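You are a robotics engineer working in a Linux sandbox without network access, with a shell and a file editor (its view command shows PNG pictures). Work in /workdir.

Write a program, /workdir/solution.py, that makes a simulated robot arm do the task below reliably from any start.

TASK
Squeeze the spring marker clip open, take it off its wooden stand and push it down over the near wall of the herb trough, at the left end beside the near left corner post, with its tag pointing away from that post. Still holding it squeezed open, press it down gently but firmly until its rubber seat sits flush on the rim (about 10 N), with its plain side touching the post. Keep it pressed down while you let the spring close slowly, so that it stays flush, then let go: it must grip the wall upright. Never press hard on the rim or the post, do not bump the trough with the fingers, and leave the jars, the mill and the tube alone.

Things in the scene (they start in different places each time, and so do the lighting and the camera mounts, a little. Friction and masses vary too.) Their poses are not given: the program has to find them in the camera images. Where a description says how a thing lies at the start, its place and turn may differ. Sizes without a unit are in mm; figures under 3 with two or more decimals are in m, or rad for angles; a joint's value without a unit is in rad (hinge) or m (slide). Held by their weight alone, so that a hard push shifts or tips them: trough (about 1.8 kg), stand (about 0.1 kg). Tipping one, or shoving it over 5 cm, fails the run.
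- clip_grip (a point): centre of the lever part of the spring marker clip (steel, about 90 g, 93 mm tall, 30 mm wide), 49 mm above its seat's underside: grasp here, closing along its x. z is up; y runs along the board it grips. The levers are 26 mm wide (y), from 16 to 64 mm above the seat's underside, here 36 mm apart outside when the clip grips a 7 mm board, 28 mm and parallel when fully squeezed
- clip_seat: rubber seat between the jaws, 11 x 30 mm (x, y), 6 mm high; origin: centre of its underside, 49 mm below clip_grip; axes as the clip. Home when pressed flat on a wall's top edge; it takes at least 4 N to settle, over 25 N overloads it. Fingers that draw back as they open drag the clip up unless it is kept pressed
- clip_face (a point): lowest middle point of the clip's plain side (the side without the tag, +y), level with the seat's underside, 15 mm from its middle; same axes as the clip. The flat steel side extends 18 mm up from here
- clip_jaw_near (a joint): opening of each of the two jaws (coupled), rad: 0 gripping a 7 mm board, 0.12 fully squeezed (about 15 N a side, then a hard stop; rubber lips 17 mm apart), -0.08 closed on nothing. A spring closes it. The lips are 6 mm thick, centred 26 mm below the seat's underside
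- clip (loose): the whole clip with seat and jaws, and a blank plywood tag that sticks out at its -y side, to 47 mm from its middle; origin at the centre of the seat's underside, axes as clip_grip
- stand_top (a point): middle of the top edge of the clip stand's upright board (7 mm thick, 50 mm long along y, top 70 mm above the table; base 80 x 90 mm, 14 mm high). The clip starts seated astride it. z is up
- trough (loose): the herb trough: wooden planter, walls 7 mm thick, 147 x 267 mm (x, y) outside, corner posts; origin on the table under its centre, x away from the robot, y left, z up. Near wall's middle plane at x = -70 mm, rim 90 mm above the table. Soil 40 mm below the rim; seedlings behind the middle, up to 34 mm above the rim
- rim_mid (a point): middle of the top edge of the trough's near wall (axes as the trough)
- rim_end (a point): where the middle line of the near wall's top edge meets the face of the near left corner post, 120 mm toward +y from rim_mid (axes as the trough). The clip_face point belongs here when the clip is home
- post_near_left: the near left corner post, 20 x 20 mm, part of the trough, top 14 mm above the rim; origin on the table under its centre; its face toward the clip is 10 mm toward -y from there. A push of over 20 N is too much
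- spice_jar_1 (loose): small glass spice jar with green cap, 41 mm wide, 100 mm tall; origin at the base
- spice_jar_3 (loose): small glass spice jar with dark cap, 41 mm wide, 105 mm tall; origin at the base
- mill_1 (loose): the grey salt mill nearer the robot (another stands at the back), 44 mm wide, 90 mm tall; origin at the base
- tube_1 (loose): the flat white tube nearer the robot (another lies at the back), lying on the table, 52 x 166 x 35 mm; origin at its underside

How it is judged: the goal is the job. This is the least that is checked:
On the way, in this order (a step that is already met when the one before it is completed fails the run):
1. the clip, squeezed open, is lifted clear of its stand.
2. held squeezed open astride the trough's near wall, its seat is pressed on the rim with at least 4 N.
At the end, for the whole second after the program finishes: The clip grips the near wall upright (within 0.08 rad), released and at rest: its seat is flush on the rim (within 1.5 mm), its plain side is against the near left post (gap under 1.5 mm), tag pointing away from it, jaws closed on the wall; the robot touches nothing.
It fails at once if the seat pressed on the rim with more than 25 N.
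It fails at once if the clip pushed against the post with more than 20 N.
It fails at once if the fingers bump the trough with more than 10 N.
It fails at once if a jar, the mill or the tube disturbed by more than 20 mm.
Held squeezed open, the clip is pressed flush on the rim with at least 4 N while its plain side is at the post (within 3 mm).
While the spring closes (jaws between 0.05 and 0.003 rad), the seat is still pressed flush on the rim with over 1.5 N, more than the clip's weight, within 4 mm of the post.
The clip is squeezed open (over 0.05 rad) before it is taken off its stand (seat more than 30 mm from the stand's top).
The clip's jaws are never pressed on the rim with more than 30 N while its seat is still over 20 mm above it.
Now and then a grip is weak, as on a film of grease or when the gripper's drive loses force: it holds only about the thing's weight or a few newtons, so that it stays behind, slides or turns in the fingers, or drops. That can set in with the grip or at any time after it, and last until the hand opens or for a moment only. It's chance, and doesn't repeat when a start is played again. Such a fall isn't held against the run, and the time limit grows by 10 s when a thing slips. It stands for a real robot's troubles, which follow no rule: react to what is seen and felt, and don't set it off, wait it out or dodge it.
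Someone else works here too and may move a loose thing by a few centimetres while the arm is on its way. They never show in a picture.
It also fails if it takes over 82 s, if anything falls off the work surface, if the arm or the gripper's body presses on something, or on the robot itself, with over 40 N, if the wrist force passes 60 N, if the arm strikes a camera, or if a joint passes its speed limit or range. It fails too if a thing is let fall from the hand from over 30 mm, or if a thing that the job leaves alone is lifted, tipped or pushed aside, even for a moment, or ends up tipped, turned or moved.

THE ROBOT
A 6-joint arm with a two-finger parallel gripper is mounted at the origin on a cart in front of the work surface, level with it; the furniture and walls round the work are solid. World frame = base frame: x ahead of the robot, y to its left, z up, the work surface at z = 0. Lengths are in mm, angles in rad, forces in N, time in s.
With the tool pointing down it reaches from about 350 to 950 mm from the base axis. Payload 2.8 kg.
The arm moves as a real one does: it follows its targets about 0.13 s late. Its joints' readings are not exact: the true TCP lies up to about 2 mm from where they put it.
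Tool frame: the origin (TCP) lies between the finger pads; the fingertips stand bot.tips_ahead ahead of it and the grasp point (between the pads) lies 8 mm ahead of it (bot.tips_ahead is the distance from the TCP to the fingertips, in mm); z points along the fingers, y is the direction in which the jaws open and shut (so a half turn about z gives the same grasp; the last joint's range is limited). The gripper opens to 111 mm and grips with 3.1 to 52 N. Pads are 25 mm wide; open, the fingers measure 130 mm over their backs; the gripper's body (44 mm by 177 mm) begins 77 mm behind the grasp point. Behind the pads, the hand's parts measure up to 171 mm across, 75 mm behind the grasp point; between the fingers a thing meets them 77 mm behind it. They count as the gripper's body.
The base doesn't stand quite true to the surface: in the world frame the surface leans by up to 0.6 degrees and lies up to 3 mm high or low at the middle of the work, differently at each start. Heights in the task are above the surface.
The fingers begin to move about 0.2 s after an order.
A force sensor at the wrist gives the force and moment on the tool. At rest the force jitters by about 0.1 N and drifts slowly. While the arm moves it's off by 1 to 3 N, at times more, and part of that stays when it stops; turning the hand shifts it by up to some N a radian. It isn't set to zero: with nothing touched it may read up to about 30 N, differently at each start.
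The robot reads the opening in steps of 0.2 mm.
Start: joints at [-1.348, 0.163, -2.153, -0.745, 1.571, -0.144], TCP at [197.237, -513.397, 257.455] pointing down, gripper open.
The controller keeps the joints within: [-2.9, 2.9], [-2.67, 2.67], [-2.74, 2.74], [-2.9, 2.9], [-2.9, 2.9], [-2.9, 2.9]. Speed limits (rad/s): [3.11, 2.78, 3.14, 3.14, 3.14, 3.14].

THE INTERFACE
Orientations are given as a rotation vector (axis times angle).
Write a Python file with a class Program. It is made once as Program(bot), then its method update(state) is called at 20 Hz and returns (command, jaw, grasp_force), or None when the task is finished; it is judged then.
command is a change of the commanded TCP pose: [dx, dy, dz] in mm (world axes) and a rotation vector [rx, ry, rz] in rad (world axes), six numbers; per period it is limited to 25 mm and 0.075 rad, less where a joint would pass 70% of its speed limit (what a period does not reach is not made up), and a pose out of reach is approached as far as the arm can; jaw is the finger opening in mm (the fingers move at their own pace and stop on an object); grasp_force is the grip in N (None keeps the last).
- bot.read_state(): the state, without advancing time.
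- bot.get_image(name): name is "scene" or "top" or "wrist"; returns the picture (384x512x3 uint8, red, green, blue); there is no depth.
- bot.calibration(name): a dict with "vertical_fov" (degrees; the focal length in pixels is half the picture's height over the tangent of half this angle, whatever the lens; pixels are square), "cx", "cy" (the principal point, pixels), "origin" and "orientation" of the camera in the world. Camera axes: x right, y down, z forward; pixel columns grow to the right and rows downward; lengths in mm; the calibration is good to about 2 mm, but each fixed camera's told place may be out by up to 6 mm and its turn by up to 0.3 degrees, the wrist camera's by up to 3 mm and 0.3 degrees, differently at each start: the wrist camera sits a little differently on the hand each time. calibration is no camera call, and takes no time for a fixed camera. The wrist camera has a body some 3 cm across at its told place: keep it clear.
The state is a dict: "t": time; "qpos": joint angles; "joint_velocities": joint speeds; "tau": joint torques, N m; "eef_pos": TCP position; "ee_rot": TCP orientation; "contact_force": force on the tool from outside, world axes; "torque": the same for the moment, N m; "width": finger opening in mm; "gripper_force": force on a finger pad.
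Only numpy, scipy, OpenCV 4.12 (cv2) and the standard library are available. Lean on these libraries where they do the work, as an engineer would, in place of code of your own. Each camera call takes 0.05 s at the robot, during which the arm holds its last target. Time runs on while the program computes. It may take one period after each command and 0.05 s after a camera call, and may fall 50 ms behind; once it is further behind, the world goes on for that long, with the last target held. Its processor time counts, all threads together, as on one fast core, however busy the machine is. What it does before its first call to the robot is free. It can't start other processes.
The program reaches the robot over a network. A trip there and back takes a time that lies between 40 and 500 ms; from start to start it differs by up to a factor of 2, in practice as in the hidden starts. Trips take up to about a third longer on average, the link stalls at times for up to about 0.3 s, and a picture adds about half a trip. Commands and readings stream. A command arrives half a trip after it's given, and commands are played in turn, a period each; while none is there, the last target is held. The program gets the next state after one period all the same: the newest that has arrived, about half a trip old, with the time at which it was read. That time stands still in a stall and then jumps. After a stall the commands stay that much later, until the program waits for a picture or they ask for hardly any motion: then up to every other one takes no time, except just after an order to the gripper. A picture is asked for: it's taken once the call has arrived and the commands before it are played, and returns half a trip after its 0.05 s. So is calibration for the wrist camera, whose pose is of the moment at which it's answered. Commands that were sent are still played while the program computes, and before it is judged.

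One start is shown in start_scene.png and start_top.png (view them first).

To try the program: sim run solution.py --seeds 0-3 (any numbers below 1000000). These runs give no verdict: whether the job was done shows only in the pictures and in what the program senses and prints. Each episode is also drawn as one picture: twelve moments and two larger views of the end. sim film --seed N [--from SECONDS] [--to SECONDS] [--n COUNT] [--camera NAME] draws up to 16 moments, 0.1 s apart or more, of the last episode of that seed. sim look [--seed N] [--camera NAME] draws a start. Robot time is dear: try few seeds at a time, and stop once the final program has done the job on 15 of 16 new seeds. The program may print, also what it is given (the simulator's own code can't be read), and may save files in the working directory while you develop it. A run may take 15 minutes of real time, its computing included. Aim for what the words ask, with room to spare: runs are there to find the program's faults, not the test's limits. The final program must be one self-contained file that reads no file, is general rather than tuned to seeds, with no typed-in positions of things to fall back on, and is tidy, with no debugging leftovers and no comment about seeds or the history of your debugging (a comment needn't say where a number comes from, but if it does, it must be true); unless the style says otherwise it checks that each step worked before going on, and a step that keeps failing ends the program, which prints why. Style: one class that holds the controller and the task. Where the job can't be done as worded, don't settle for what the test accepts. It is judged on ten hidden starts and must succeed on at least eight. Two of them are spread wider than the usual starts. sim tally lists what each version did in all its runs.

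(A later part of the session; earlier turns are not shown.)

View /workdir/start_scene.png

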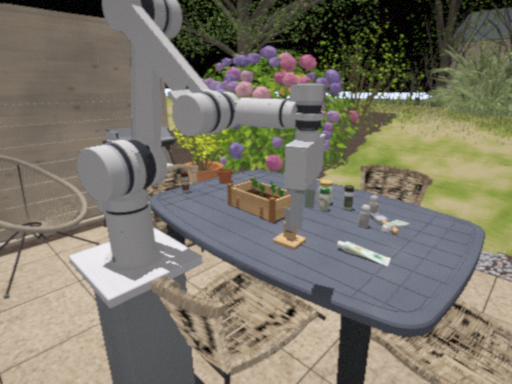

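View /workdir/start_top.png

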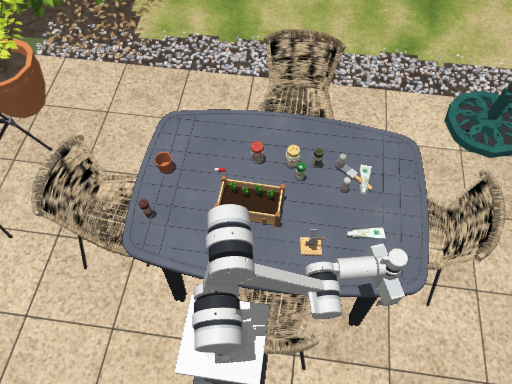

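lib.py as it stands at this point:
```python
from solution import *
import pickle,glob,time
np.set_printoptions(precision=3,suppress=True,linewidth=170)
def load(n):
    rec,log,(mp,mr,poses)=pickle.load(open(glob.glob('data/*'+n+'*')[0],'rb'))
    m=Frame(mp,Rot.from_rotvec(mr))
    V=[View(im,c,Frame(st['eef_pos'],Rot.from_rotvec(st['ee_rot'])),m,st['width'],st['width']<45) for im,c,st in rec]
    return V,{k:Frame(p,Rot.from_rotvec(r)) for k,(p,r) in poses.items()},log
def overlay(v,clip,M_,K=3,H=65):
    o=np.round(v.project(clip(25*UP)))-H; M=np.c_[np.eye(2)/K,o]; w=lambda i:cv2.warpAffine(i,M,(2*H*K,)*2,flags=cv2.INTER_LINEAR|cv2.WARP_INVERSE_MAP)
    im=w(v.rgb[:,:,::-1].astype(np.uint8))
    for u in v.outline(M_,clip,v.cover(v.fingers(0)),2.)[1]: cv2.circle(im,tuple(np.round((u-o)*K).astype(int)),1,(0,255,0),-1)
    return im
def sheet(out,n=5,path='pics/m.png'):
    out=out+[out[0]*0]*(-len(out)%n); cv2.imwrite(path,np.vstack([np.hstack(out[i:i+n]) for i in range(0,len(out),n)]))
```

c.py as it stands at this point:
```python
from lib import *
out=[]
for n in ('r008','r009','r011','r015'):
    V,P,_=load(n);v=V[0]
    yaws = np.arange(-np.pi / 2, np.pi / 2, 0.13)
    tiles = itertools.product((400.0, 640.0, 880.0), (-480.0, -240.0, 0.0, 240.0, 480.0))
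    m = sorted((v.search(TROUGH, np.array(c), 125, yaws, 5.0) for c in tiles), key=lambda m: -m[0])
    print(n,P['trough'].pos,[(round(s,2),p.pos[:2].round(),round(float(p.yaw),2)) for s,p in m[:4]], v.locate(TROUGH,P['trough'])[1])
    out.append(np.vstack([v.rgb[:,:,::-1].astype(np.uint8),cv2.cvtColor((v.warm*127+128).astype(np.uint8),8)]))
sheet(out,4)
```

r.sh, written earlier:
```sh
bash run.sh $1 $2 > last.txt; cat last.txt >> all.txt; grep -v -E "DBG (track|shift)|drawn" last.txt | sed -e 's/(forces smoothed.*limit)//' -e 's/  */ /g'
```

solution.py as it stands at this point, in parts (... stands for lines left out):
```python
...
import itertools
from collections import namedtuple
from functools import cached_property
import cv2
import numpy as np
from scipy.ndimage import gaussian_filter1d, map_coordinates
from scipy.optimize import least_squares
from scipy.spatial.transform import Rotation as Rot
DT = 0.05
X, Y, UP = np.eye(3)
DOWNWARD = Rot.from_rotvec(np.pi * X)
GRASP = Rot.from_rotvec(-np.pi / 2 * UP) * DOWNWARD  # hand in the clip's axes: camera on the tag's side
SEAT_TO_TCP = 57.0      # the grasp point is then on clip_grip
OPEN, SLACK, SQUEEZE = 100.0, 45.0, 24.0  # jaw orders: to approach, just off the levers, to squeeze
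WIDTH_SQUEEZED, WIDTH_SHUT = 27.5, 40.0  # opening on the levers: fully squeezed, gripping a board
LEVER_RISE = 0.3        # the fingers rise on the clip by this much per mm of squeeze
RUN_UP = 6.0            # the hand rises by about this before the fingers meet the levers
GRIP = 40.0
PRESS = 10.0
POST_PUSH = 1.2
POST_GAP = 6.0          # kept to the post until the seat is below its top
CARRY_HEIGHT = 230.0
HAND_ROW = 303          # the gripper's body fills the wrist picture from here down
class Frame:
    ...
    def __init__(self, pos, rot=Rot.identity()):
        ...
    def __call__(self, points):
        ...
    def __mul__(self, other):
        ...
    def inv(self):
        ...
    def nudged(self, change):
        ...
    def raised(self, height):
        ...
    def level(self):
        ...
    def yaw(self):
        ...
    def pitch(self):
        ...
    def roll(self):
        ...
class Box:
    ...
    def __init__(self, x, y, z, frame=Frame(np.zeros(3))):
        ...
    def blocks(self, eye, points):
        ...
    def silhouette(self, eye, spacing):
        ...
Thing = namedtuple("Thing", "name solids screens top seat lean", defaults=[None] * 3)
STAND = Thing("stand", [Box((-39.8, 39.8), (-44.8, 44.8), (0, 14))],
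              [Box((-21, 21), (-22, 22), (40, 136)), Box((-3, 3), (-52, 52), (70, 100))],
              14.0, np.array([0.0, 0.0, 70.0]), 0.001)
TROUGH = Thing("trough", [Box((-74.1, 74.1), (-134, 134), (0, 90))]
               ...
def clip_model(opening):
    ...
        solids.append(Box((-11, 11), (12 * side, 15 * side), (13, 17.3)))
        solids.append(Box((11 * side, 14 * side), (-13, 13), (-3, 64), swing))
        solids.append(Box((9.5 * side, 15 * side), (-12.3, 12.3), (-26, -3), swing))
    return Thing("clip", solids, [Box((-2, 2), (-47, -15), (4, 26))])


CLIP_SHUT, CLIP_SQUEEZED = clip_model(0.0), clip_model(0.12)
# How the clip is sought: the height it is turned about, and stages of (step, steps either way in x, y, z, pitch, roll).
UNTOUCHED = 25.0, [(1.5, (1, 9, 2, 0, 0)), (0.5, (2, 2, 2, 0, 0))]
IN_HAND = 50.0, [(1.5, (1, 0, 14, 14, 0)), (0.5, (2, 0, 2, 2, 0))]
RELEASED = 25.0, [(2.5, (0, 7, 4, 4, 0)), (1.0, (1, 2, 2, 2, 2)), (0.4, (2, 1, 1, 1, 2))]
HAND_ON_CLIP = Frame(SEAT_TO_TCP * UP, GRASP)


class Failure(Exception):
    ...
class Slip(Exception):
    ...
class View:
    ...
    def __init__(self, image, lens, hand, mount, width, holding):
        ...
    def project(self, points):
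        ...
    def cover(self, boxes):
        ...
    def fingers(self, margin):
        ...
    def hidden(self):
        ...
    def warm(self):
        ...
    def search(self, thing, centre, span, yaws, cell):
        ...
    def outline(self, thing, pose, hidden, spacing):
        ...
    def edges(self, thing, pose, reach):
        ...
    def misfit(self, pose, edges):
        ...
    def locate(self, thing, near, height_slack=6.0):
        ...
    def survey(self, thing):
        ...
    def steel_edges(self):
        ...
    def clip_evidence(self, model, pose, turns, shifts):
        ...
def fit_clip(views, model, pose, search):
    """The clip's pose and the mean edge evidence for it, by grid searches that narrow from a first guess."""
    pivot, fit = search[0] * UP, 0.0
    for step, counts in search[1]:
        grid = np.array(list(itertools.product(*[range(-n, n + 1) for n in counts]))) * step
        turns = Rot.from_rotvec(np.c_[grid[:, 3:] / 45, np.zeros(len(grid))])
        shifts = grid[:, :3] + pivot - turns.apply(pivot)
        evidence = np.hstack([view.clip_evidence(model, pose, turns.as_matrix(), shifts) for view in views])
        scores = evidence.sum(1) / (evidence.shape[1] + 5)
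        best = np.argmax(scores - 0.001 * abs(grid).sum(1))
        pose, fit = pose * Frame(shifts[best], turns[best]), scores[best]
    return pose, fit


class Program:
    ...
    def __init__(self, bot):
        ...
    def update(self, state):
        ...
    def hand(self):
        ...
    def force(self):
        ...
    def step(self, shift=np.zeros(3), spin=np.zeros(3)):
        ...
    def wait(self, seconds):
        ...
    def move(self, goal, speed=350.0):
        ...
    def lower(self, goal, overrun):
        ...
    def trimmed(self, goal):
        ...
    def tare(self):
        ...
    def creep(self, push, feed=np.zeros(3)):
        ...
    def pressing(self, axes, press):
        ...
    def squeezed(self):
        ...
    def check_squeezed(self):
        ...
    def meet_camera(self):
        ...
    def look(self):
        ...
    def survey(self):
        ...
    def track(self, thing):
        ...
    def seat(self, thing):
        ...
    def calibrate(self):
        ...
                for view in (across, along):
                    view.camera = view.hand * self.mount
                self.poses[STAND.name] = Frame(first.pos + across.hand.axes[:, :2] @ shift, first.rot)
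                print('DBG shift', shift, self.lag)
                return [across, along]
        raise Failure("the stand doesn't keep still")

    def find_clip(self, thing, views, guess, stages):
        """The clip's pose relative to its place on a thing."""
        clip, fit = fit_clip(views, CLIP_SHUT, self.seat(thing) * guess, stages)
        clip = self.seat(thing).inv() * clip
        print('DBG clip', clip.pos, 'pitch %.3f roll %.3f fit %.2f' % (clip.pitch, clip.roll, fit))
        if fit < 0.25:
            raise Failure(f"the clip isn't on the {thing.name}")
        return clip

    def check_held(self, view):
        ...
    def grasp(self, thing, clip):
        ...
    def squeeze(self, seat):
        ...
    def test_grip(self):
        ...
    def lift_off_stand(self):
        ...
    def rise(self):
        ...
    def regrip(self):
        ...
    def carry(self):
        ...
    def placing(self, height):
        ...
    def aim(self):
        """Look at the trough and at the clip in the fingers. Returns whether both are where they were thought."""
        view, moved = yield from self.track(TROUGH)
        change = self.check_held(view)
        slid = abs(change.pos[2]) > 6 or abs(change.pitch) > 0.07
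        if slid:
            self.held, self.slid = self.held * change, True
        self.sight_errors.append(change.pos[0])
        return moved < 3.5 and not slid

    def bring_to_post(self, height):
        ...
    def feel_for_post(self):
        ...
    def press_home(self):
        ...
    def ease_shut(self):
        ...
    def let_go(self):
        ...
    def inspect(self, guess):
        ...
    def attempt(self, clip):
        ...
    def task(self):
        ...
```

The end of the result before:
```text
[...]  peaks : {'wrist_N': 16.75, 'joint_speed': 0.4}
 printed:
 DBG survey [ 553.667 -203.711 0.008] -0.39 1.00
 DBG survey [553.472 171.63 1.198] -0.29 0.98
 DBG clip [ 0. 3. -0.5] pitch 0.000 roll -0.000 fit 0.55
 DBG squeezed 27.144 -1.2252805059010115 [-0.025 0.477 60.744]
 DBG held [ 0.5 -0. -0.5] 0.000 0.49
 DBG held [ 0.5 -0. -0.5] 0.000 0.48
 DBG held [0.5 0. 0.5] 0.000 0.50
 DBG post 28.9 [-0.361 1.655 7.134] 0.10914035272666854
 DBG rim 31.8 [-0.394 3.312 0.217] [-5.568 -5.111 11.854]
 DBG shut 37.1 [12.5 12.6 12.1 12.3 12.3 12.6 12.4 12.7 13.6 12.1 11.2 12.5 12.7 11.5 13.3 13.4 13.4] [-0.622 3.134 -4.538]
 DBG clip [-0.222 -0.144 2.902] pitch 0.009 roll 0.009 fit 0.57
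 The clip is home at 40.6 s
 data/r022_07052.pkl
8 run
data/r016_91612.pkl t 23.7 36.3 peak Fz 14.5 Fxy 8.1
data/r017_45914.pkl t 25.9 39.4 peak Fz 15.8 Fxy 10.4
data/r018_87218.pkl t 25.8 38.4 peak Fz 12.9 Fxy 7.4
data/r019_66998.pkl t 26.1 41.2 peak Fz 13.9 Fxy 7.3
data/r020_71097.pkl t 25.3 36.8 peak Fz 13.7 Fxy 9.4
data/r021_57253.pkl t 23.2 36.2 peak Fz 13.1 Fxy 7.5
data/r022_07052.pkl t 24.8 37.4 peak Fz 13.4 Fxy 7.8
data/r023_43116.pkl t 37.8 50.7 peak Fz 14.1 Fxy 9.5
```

```bash
cd /workdir; cat > c.py <<'E'
from lib import *
import solution,re
src=open('solution.py').read()
VS=[[v for v in load('r%03d'%n)[0] if v.holding and v.hand.pos[1]>50] for n in (10,13,15,19,20,23)]
for pen in (0.001,0.0025,0.004):
    g={}; exec(src.replace('0.001 * abs(grid)','%g * abs(grid)'%pen),g); print(pen)
    for V in VS:
        o=[]
        for v in V[:5]:
            b=v.hand*HAND_ON_CLIP.inv()*Frame([0,0,-3]);p,f=g['fit_clip']([v],CLIP_SQUEEZED,b,IN_HAND);r=b.inv()*p;o.append('%.1f/%.2f'%(r.pos[2],r.pitch))
        v=V[1]
        for dz,dp in((10,0),(0,.15),(12,-.12)):
            b=v.hand*HAND_ON_CLIP.inv()*Frame([0,0,-3+dz+50],Rot.from_rotvec(dp*X))*Frame([0,0,-50]);p,f=g['fit_clip']([v],CLIP_SQUEEZED,b,IN_HAND);r=b.inv()*p;o.append('[%.1f/%.2f %.2f]'%(r.pos[2],r.pitch,f))
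        print('  ',*o)
# evidence with no clip in the fingers
for n in ('r019','r020'):
    v=load(n)[0][-1]; v.width=27.2; print(fit_clip([v],CLIP_SQUEEZED,v.hand*HAND_ON_CLIP.inv(),IN_HAND)[1])
E
python3 c.py
```

```bash
cd /workdir; ls pics | grep film_ | tail -5; python3 -c "
from lib import *
out=[]
for n in range(16,24):
    V,P,_=load('r%03d'%n); T=(P['trough']*Frame(TROUGH.seat))
    for v in V[-2:]:
        o=np.round(v.project(T(20*UP)))-50; out.append(cv2.warpAffine(v.rgb[:,:,::-1].astype(np.uint8),np.c_[np.eye(2)/4,o],(400,400),flags=cv2.INTER_CUBIC|cv2.WARP_INVERSE_MAP))
sheet(out,4)"
```

View /workdir/pics/m.png

```text
0.001
   -2.5/-0.01 -2.5/-0.02 -2.0/-0.01 -1.0/-0.02 -2.0/-0.01 [-12.0/-0.03 0.45] [-4.9/-0.16 0.46] [-12.7/0.11 0.45]
   -3.5/0.01 -2.0/0.00 -2.5/0.00 [-12.0/0.00 0.45] [-1.4/-0.16 0.46] [-12.5/0.14 0.45]
   -2.0/0.01 0.0/-0.01 0.0/0.00 [-10.5/0.00 0.42] [-3.0/-0.14 0.43] [-11.0/0.13 0.42]
   -1.0/-0.02 -1.0/-0.02 -1.5/-0.01 -1.0/-0.02 [-11.0/-0.02 0.38] [-1.3/-0.17 0.38] [-11.2/0.11 0.38]
   -1.0/-0.01 -6.5/0.03 -1.5/0.00 -4.0/0.01 [-13.0/0.01 0.42] [-7.1/-0.13 0.42] [-12.5/0.14 0.42]
   -3.5/-0.03 -3.0/-0.03 -2.5/-0.03 4.0/-0.02 -8.1/0.13 [-13.0/-0.03 0.47] [-5.7/-0.18 0.47] [-11.8/0.10 0.47]
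0.0025
   -2.5/-0.01 -2.5/-0.02 -2.0/-0.01 -1.0/-0.02 -2.0/-0.01 [-12.0/-0.03 0.45] [-3.8/-0.17 0.45] [-12.7/0.11 0.45]
   -2.5/0.00 -1.5/0.00 -2.5/0.00 [-12.0/0.00 0.45] [-1.4/-0.16 0.46] [-11.6/0.13 0.45]
   -1.0/0.00 0.0/-0.01 0.0/0.00 [-10.5/0.00 0.42] [-4.1/-0.13 0.43] [-10.1/0.13 0.41]
   -1.0/-0.02 -1.0/-0.02 -1.5/-0.01 -1.0/-0.02 [-11.0/-0.02 0.38] [-1.3/-0.17 0.38] [-11.2/0.11 0.38]
   -1.5/-0.01 -2.0/0.00 -1.5/0.00 -3.0/0.00 [-13.0/0.01 0.42] [-1.4/-0.16 0.42] [-11.6/0.13 0.42]
   -3.5/-0.03 -3.0/-0.03 -2.5/-0.03 1.5/0.00 1.5/0.00 [-13.0/-0.03 0.47] [-4.1/-0.19 0.47] [-11.8/0.10 0.47]
0.004
   -3.0/-0.01 -2.5/-0.02 -3.0/0.00 -1.0/-0.02 -3.0/0.00 [-12.0/-0.03 0.45] [-3.8/-0.17 0.45] [-11.8/0.10 0.45]
   -2.5/0.00 -1.5/0.00 -2.5/0.00 [-12.0/0.00 0.45] [-1.4/-0.16 0.46] [-9.7/0.11 0.44]
   -0.5/0.00 0.0/0.00 0.0/0.00 [-10.5/0.00 0.42] [0.6/-0.16 0.42] [-10.1/0.13 0.41]
   0.0/-0.03 0.0/-0.03 -1.5/-0.01 -1.0/-0.02 [-11.0/-0.02 0.38] [-1.3/-0.17 0.38] [-11.2/0.11 0.38]
   -1.5/-0.01 -2.0/0.00 -1.5/0.00 -3.0/0.00 [-12.0/0.00 0.42] [-0.8/-0.17 0.42] [-11.6/0.13 0.42]
   -3.0/-0.03 -3.0/-0.03 -3.0/-0.03 1.5/0.00 1.5/0.00 [-13.5/-0.03 0.47] [-5.2/-0.18 0.47] [-11.8/0.10 0.47]
0.03230816
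0.018366374
```

```text
film_2_0.png
film_3_0.png
film_6_0.png
film_6_1.png
film_6_2.png
```

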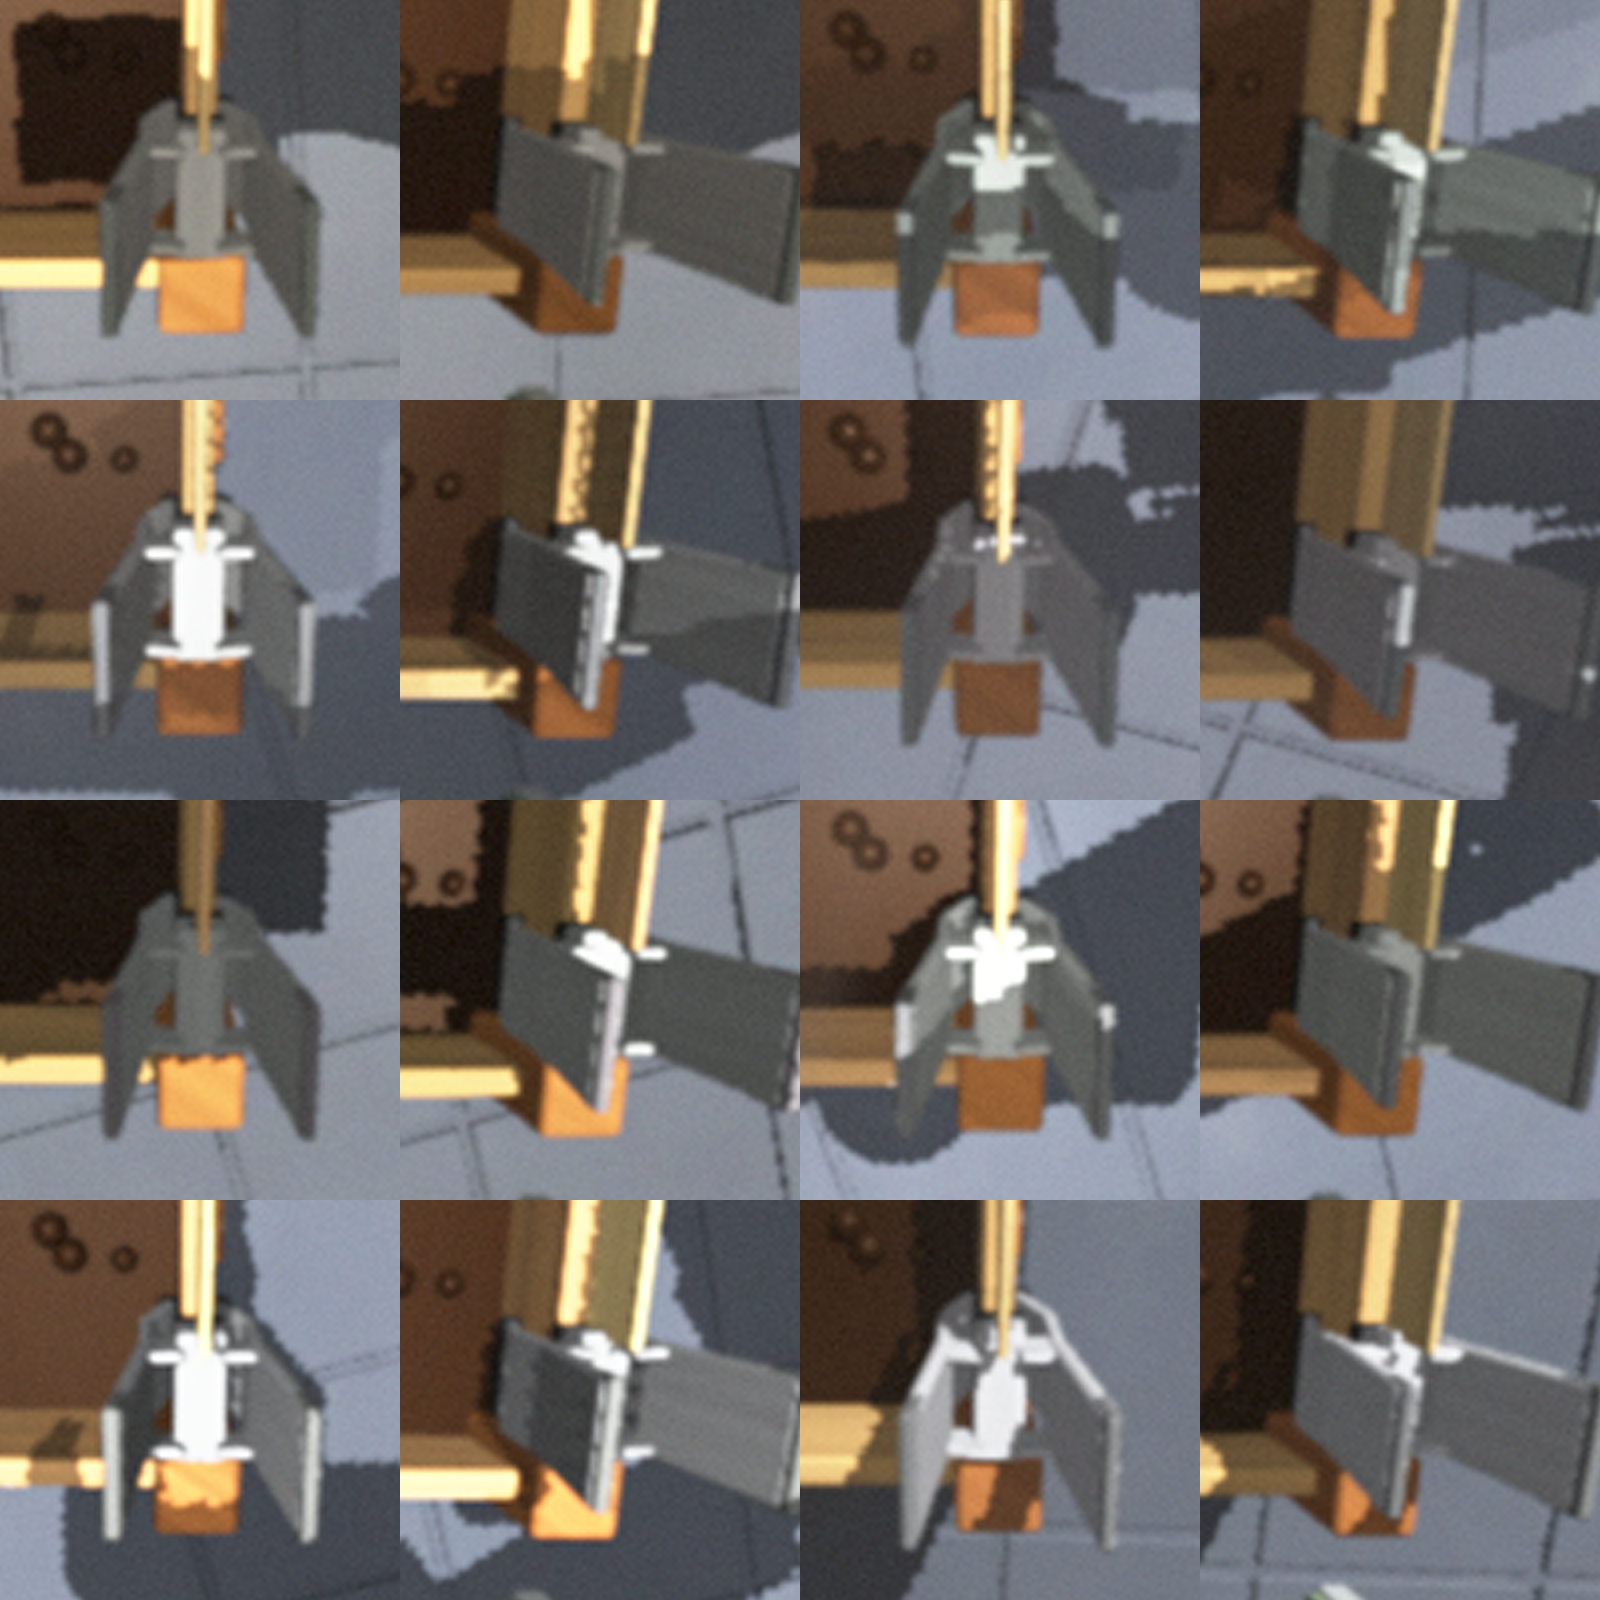

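```bash
cd /workdir; python3 - <<'E'
s=open('solution.py').read()
def between(a,b,new):
    global s
    i=s.index(a); j=s.index(b,i) if b else len(s); s=s[:i]+new+s[j:]
def rep(a,b):
    global s
    assert a in s,a
    s=s.replace(a,b)
between("# How the clip is sought","HAND_ON_CLIP",'''# How the clip is sought: the height it is turned about, the evidence it must gain per mm that it leaves the guess,
# and stages of (step, number of steps either way in x, y, z, pitch and roll).
Search = namedtuple("Search", "pivot reluctance stages")
UNTOUCHED = Search(25.0, 0.001, [(1.5, (1, 9, 2, 0, 0)), (0.5, (2, 2, 2, 0, 0))])
IN_HAND = Search(50.0, 0.003, [(1.5, (1, 0, 14, 14, 0)), (0.5, (2, 0, 2, 2, 0))])
RELEASED = Search(25.0, 0.001, [(2.5, (0, 6, 5, 5, 0)), (1.0, (1, 2, 2, 2, 2)), (0.4, (2, 1, 1, 1, 2))])
''')
rep("search[0] * UP","search.pivot * UP");rep("in search[1]","in search.stages")
rep("scores - 0.001 * abs(grid).sum(1)","scores - search.reluctance * abs(grid[:, 1:]).sum(1)")
rep("guess, stages)","guess, search)");rep("* guess, stages","* guess, search") if "* guess, stages" in s else 0
rep("""        if slid:
            self.held, self.slid = self.held * change, True
""","""        if slid:
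            self.held, self.slid = self.held * Frame(change.pos * [0, 1, 1], change.rot), True
        elif abs(change.pos[2]) > 3:
            self.held = self.held * Frame(change.pos * UP)
""")
rep("abs(change.pos[2]) > 6 or","abs(change.pos[2]) > 7 or")
open('solution.py','w').write(s)
E
cat > weak.sh <<'E'
# dev only: drop the grip force from a moment on ($2 = condition) until the hand opens or for $3 s
cat solution.py > weak_src.py; cat >> weak_src.py <<EOF
_Q = Program
class Program(_Q):
    _on = None; _over = False
    def update(s, st):
        r = super().update(st)
        if r is None: return r
        p, w = st['eef_pos'], st['width']
        if s._on is None and ($2): s._on = st['t']; print('WEAK', st['t'])
        if s._on is not None and not s._over:
            if st['t'] > s._on + $3 or (s.jaw > w + 3 and w < 52 and st['t'] > s._on + .5): s._over = True; print('WEAK over', st['t'])
            else: return r[0], r[1], 3.1
        return r
EOF
bash r.sh $1 weak_src.py | grep -v survey
E
bash weak.sh 22 "s.jaw < 50" 99; bash weak.sh 23 "w < 30 and p[2] > 215 and p[1] > -100" 99;  bash weak.sh 24 "w < 30 and s.support is TROUGH and s.force()[2] > 6" 99; bash weak.sh 25 "w < 30 and p[2] > 215 and p[1] > -100" 0.6
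```

```text
seed 22: ran (52.12 s, 1.39 s of it while the program computed)
 peaks : {'wrist_N': 18.52, 'joint_speed': 0.39}
 printed:
 DBG clip [-0.5 0.5 -1. ] pitch 0.000 roll -0.000 fit 0.51
 WEAK 12.1083
 DBG squeezed 39.312 -1.9983464799658268 [ 0.455 0.774 59.184]
 Weak grip at 15.0 s: the opening is 39.3 mm
 WEAK over 15.1667
 DBG clip [-0.622 0.72 2.102] pitch 0.009 roll 0.009 fit 0.48
 DBG squeezed 27.144 -0.6692960327110917 [-0.088 -0.103 59.841]
 DBG held [ 0. 0. -1.5] 0.000 0.48
 DBG held [ 0. -0. 0.] 0.000 0.46
 DBG held [0. 0. 0.] 0.000 0.49
 DBG post 38.7 [0.428 0.898 6.352] 0.24229959770785925
 DBG rim 41.3 [0.714 2.132 0.844] [-8.76 -5.242 16.368]
 DBG shut 46.9 [12. 12. 12.4 11. 11.7 12. 13.4 12.9 13.3 13.5 13.6 13.7 13.6 13.4 13.4 13.4 13.2 13.3 14.5 14.1] [ 0.163 2.594 -3.228]
 DBG clip [-1.333 0.494 -0.998] pitch -0.000 roll 0.013 fit 0.50
 The clip is home at 50.6 s
 data/r024_28672.pkl
1 run
seed 23: ran (40.28 s, 1.02 s of it while the program computed)
 peaks : {'wrist_N': 19.5, 'joint_speed': 0.4}; upsets: ['trough was moved 27 mm at 18.2 s']
 printed:
 DBG clip [-0.5 -0.5 -2. ] pitch 0.000 roll -0.000 fit 0.51
 DBG squeezed 27.144 -0.6566809322047777 [-0.011 1.958 61.288]
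 DBG held [ 1. 0.556 -0.497] 0.011 0.46
 WEAK 18.0583
 DBG held [-2.5 -3.331 -1.389] -0.067 0.17
 Weak grip at 19.8 s: the opening is 47.0 mm
 DBG held [-2.5 -0. -6. ] 0.000 0.17
 Weak grip at 29.2 s: the opening is 46.8 mm
 DBG held [-2.5 0. -4.5] 0.000 0.16
 Weak grip at 38.8 s: the opening is 46.8 mm
 Stopped at 38.7 s: the grip doesn't hold
 data/r025_70100.pkl
1 run
seed 24: ran (71.2 s, 1.77 s of it while the program computed)
 peaks : {'wrist_N': 15.38, 'joint_speed': 0.4}; upsets: ['trough was moved 35 mm at 18.0 s']
 printed:
 DBG clip [-1. 2.5 -2. ] pitch 0.000 roll 0.000 fit 0.48
 DBG squeezed 27.144 0.7005765117090732 [ 0.547 0.285 61.543]
 DBG held [-0. 1.666 0.028] 0.033 0.45
 DBG held [-0.5 1.7 -0.972] 0.033 0.44
 DBG held [0. 1.111 0.012] 0.022 0.42
 DBG post 28.1 [ 0.383 -0.639 4.91 ] 0.1480311650839972
 WEAK 30.6417
 Weak grip at 30.7 s: the opening is 51.3 mm
 DBG clip [-0.6 0.282 0.906] pitch 0.022 roll 0.000 fit 0.53
 DBG squeezed 39.936 -5.374062016280195 [-0.184 -0.893 60.683]
 Weak grip at 41.1 s: the opening is 39.9 mm
 WEAK over 41.3333
 DBG clip [-1.333 1.165 -0.982] pitch 0.036 roll 0.013 fit 0.50
 DBG squeezed 27.299999999999997 -0.8958056132452494 [-0.371 -0.842 59.656]
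 DBG held [0. 0. 0.] 0.000 0.46
 DBG post 57.7 [-0.063 1.272 5.618] 0.3975009605591213
 DBG rim 60.5 [-0.038 2.453 -1.841] [-5.15 -4.624 11.557]
 DBG shut 66.3 [13.7 13.7 13.7 13.5 12.7 12.7 12.6 13.1 12.3 12.7 12.9 12.3 12.2 11.8 11.6 11.1 11. 10.8] [-0.562 2.353 -6.108]
 DBG clip [-0.778 0.031 -0.398] pitch -0.009 roll -0.009 fit 0.52
 The clip is home at 69.7 s
 data/r026_40384.pkl
1 run
seed 25: ran (55.42 s, 1.6 s of it while the program computed)
 peaks : {'wrist_N': 24.37, 'joint_speed': 0.4}
 printed:
 DBG clip [-0.5 -3.5 -1.5] pitch 0.000 roll -0.000 fit 0.52
 DBG squeezed 27.144 5.8018519602778955 [-0.072 -0.287 60.182]
 DBG held [-1. 0. -4.5] 0.000 0.46
 WEAK 18.2417
 WEAK over 18.8917
 DBG held [ -1.5 0. -14. ] 0.000 0.46
 DBG held [-1.5 -0. 0. ] 0.000 0.48
 Weak grip at 25.9 s: the clip has moved in the fingers
 DBG clip [ -0.556 -19.7 13.5 ] pitch -0.013 roll 0.022 fit 0.51
 DBG squeezed 27.144 -1.1029501836141997 [-0.913 0.123 59.968]
 DBG held [-1. 3.331 -5.889] 0.067 0.45
 DBG post 41.9 [-0.163 -0.139 3.965] 0.22147336912528923
 DBG rim 45.0 [ 0.36 1.464 -3.986] [-3.706 -4.526 10.285]
 DBG shut 50.4 [13.6 13.3 13.9 13.8 13.8 14. 13.8 13.7 13.8 14. 14. 13.9 13.8 13.9 13.8 13.7 13.9 13.8] [-0.067 1.341 -8.249]
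 DBG clip [-0.778 -0.759 1.501] pitch -0.000 roll -0.009 fit 0.50
 The clip is home at 54.0 s
 data/r027_36703.pkl
1 run
```

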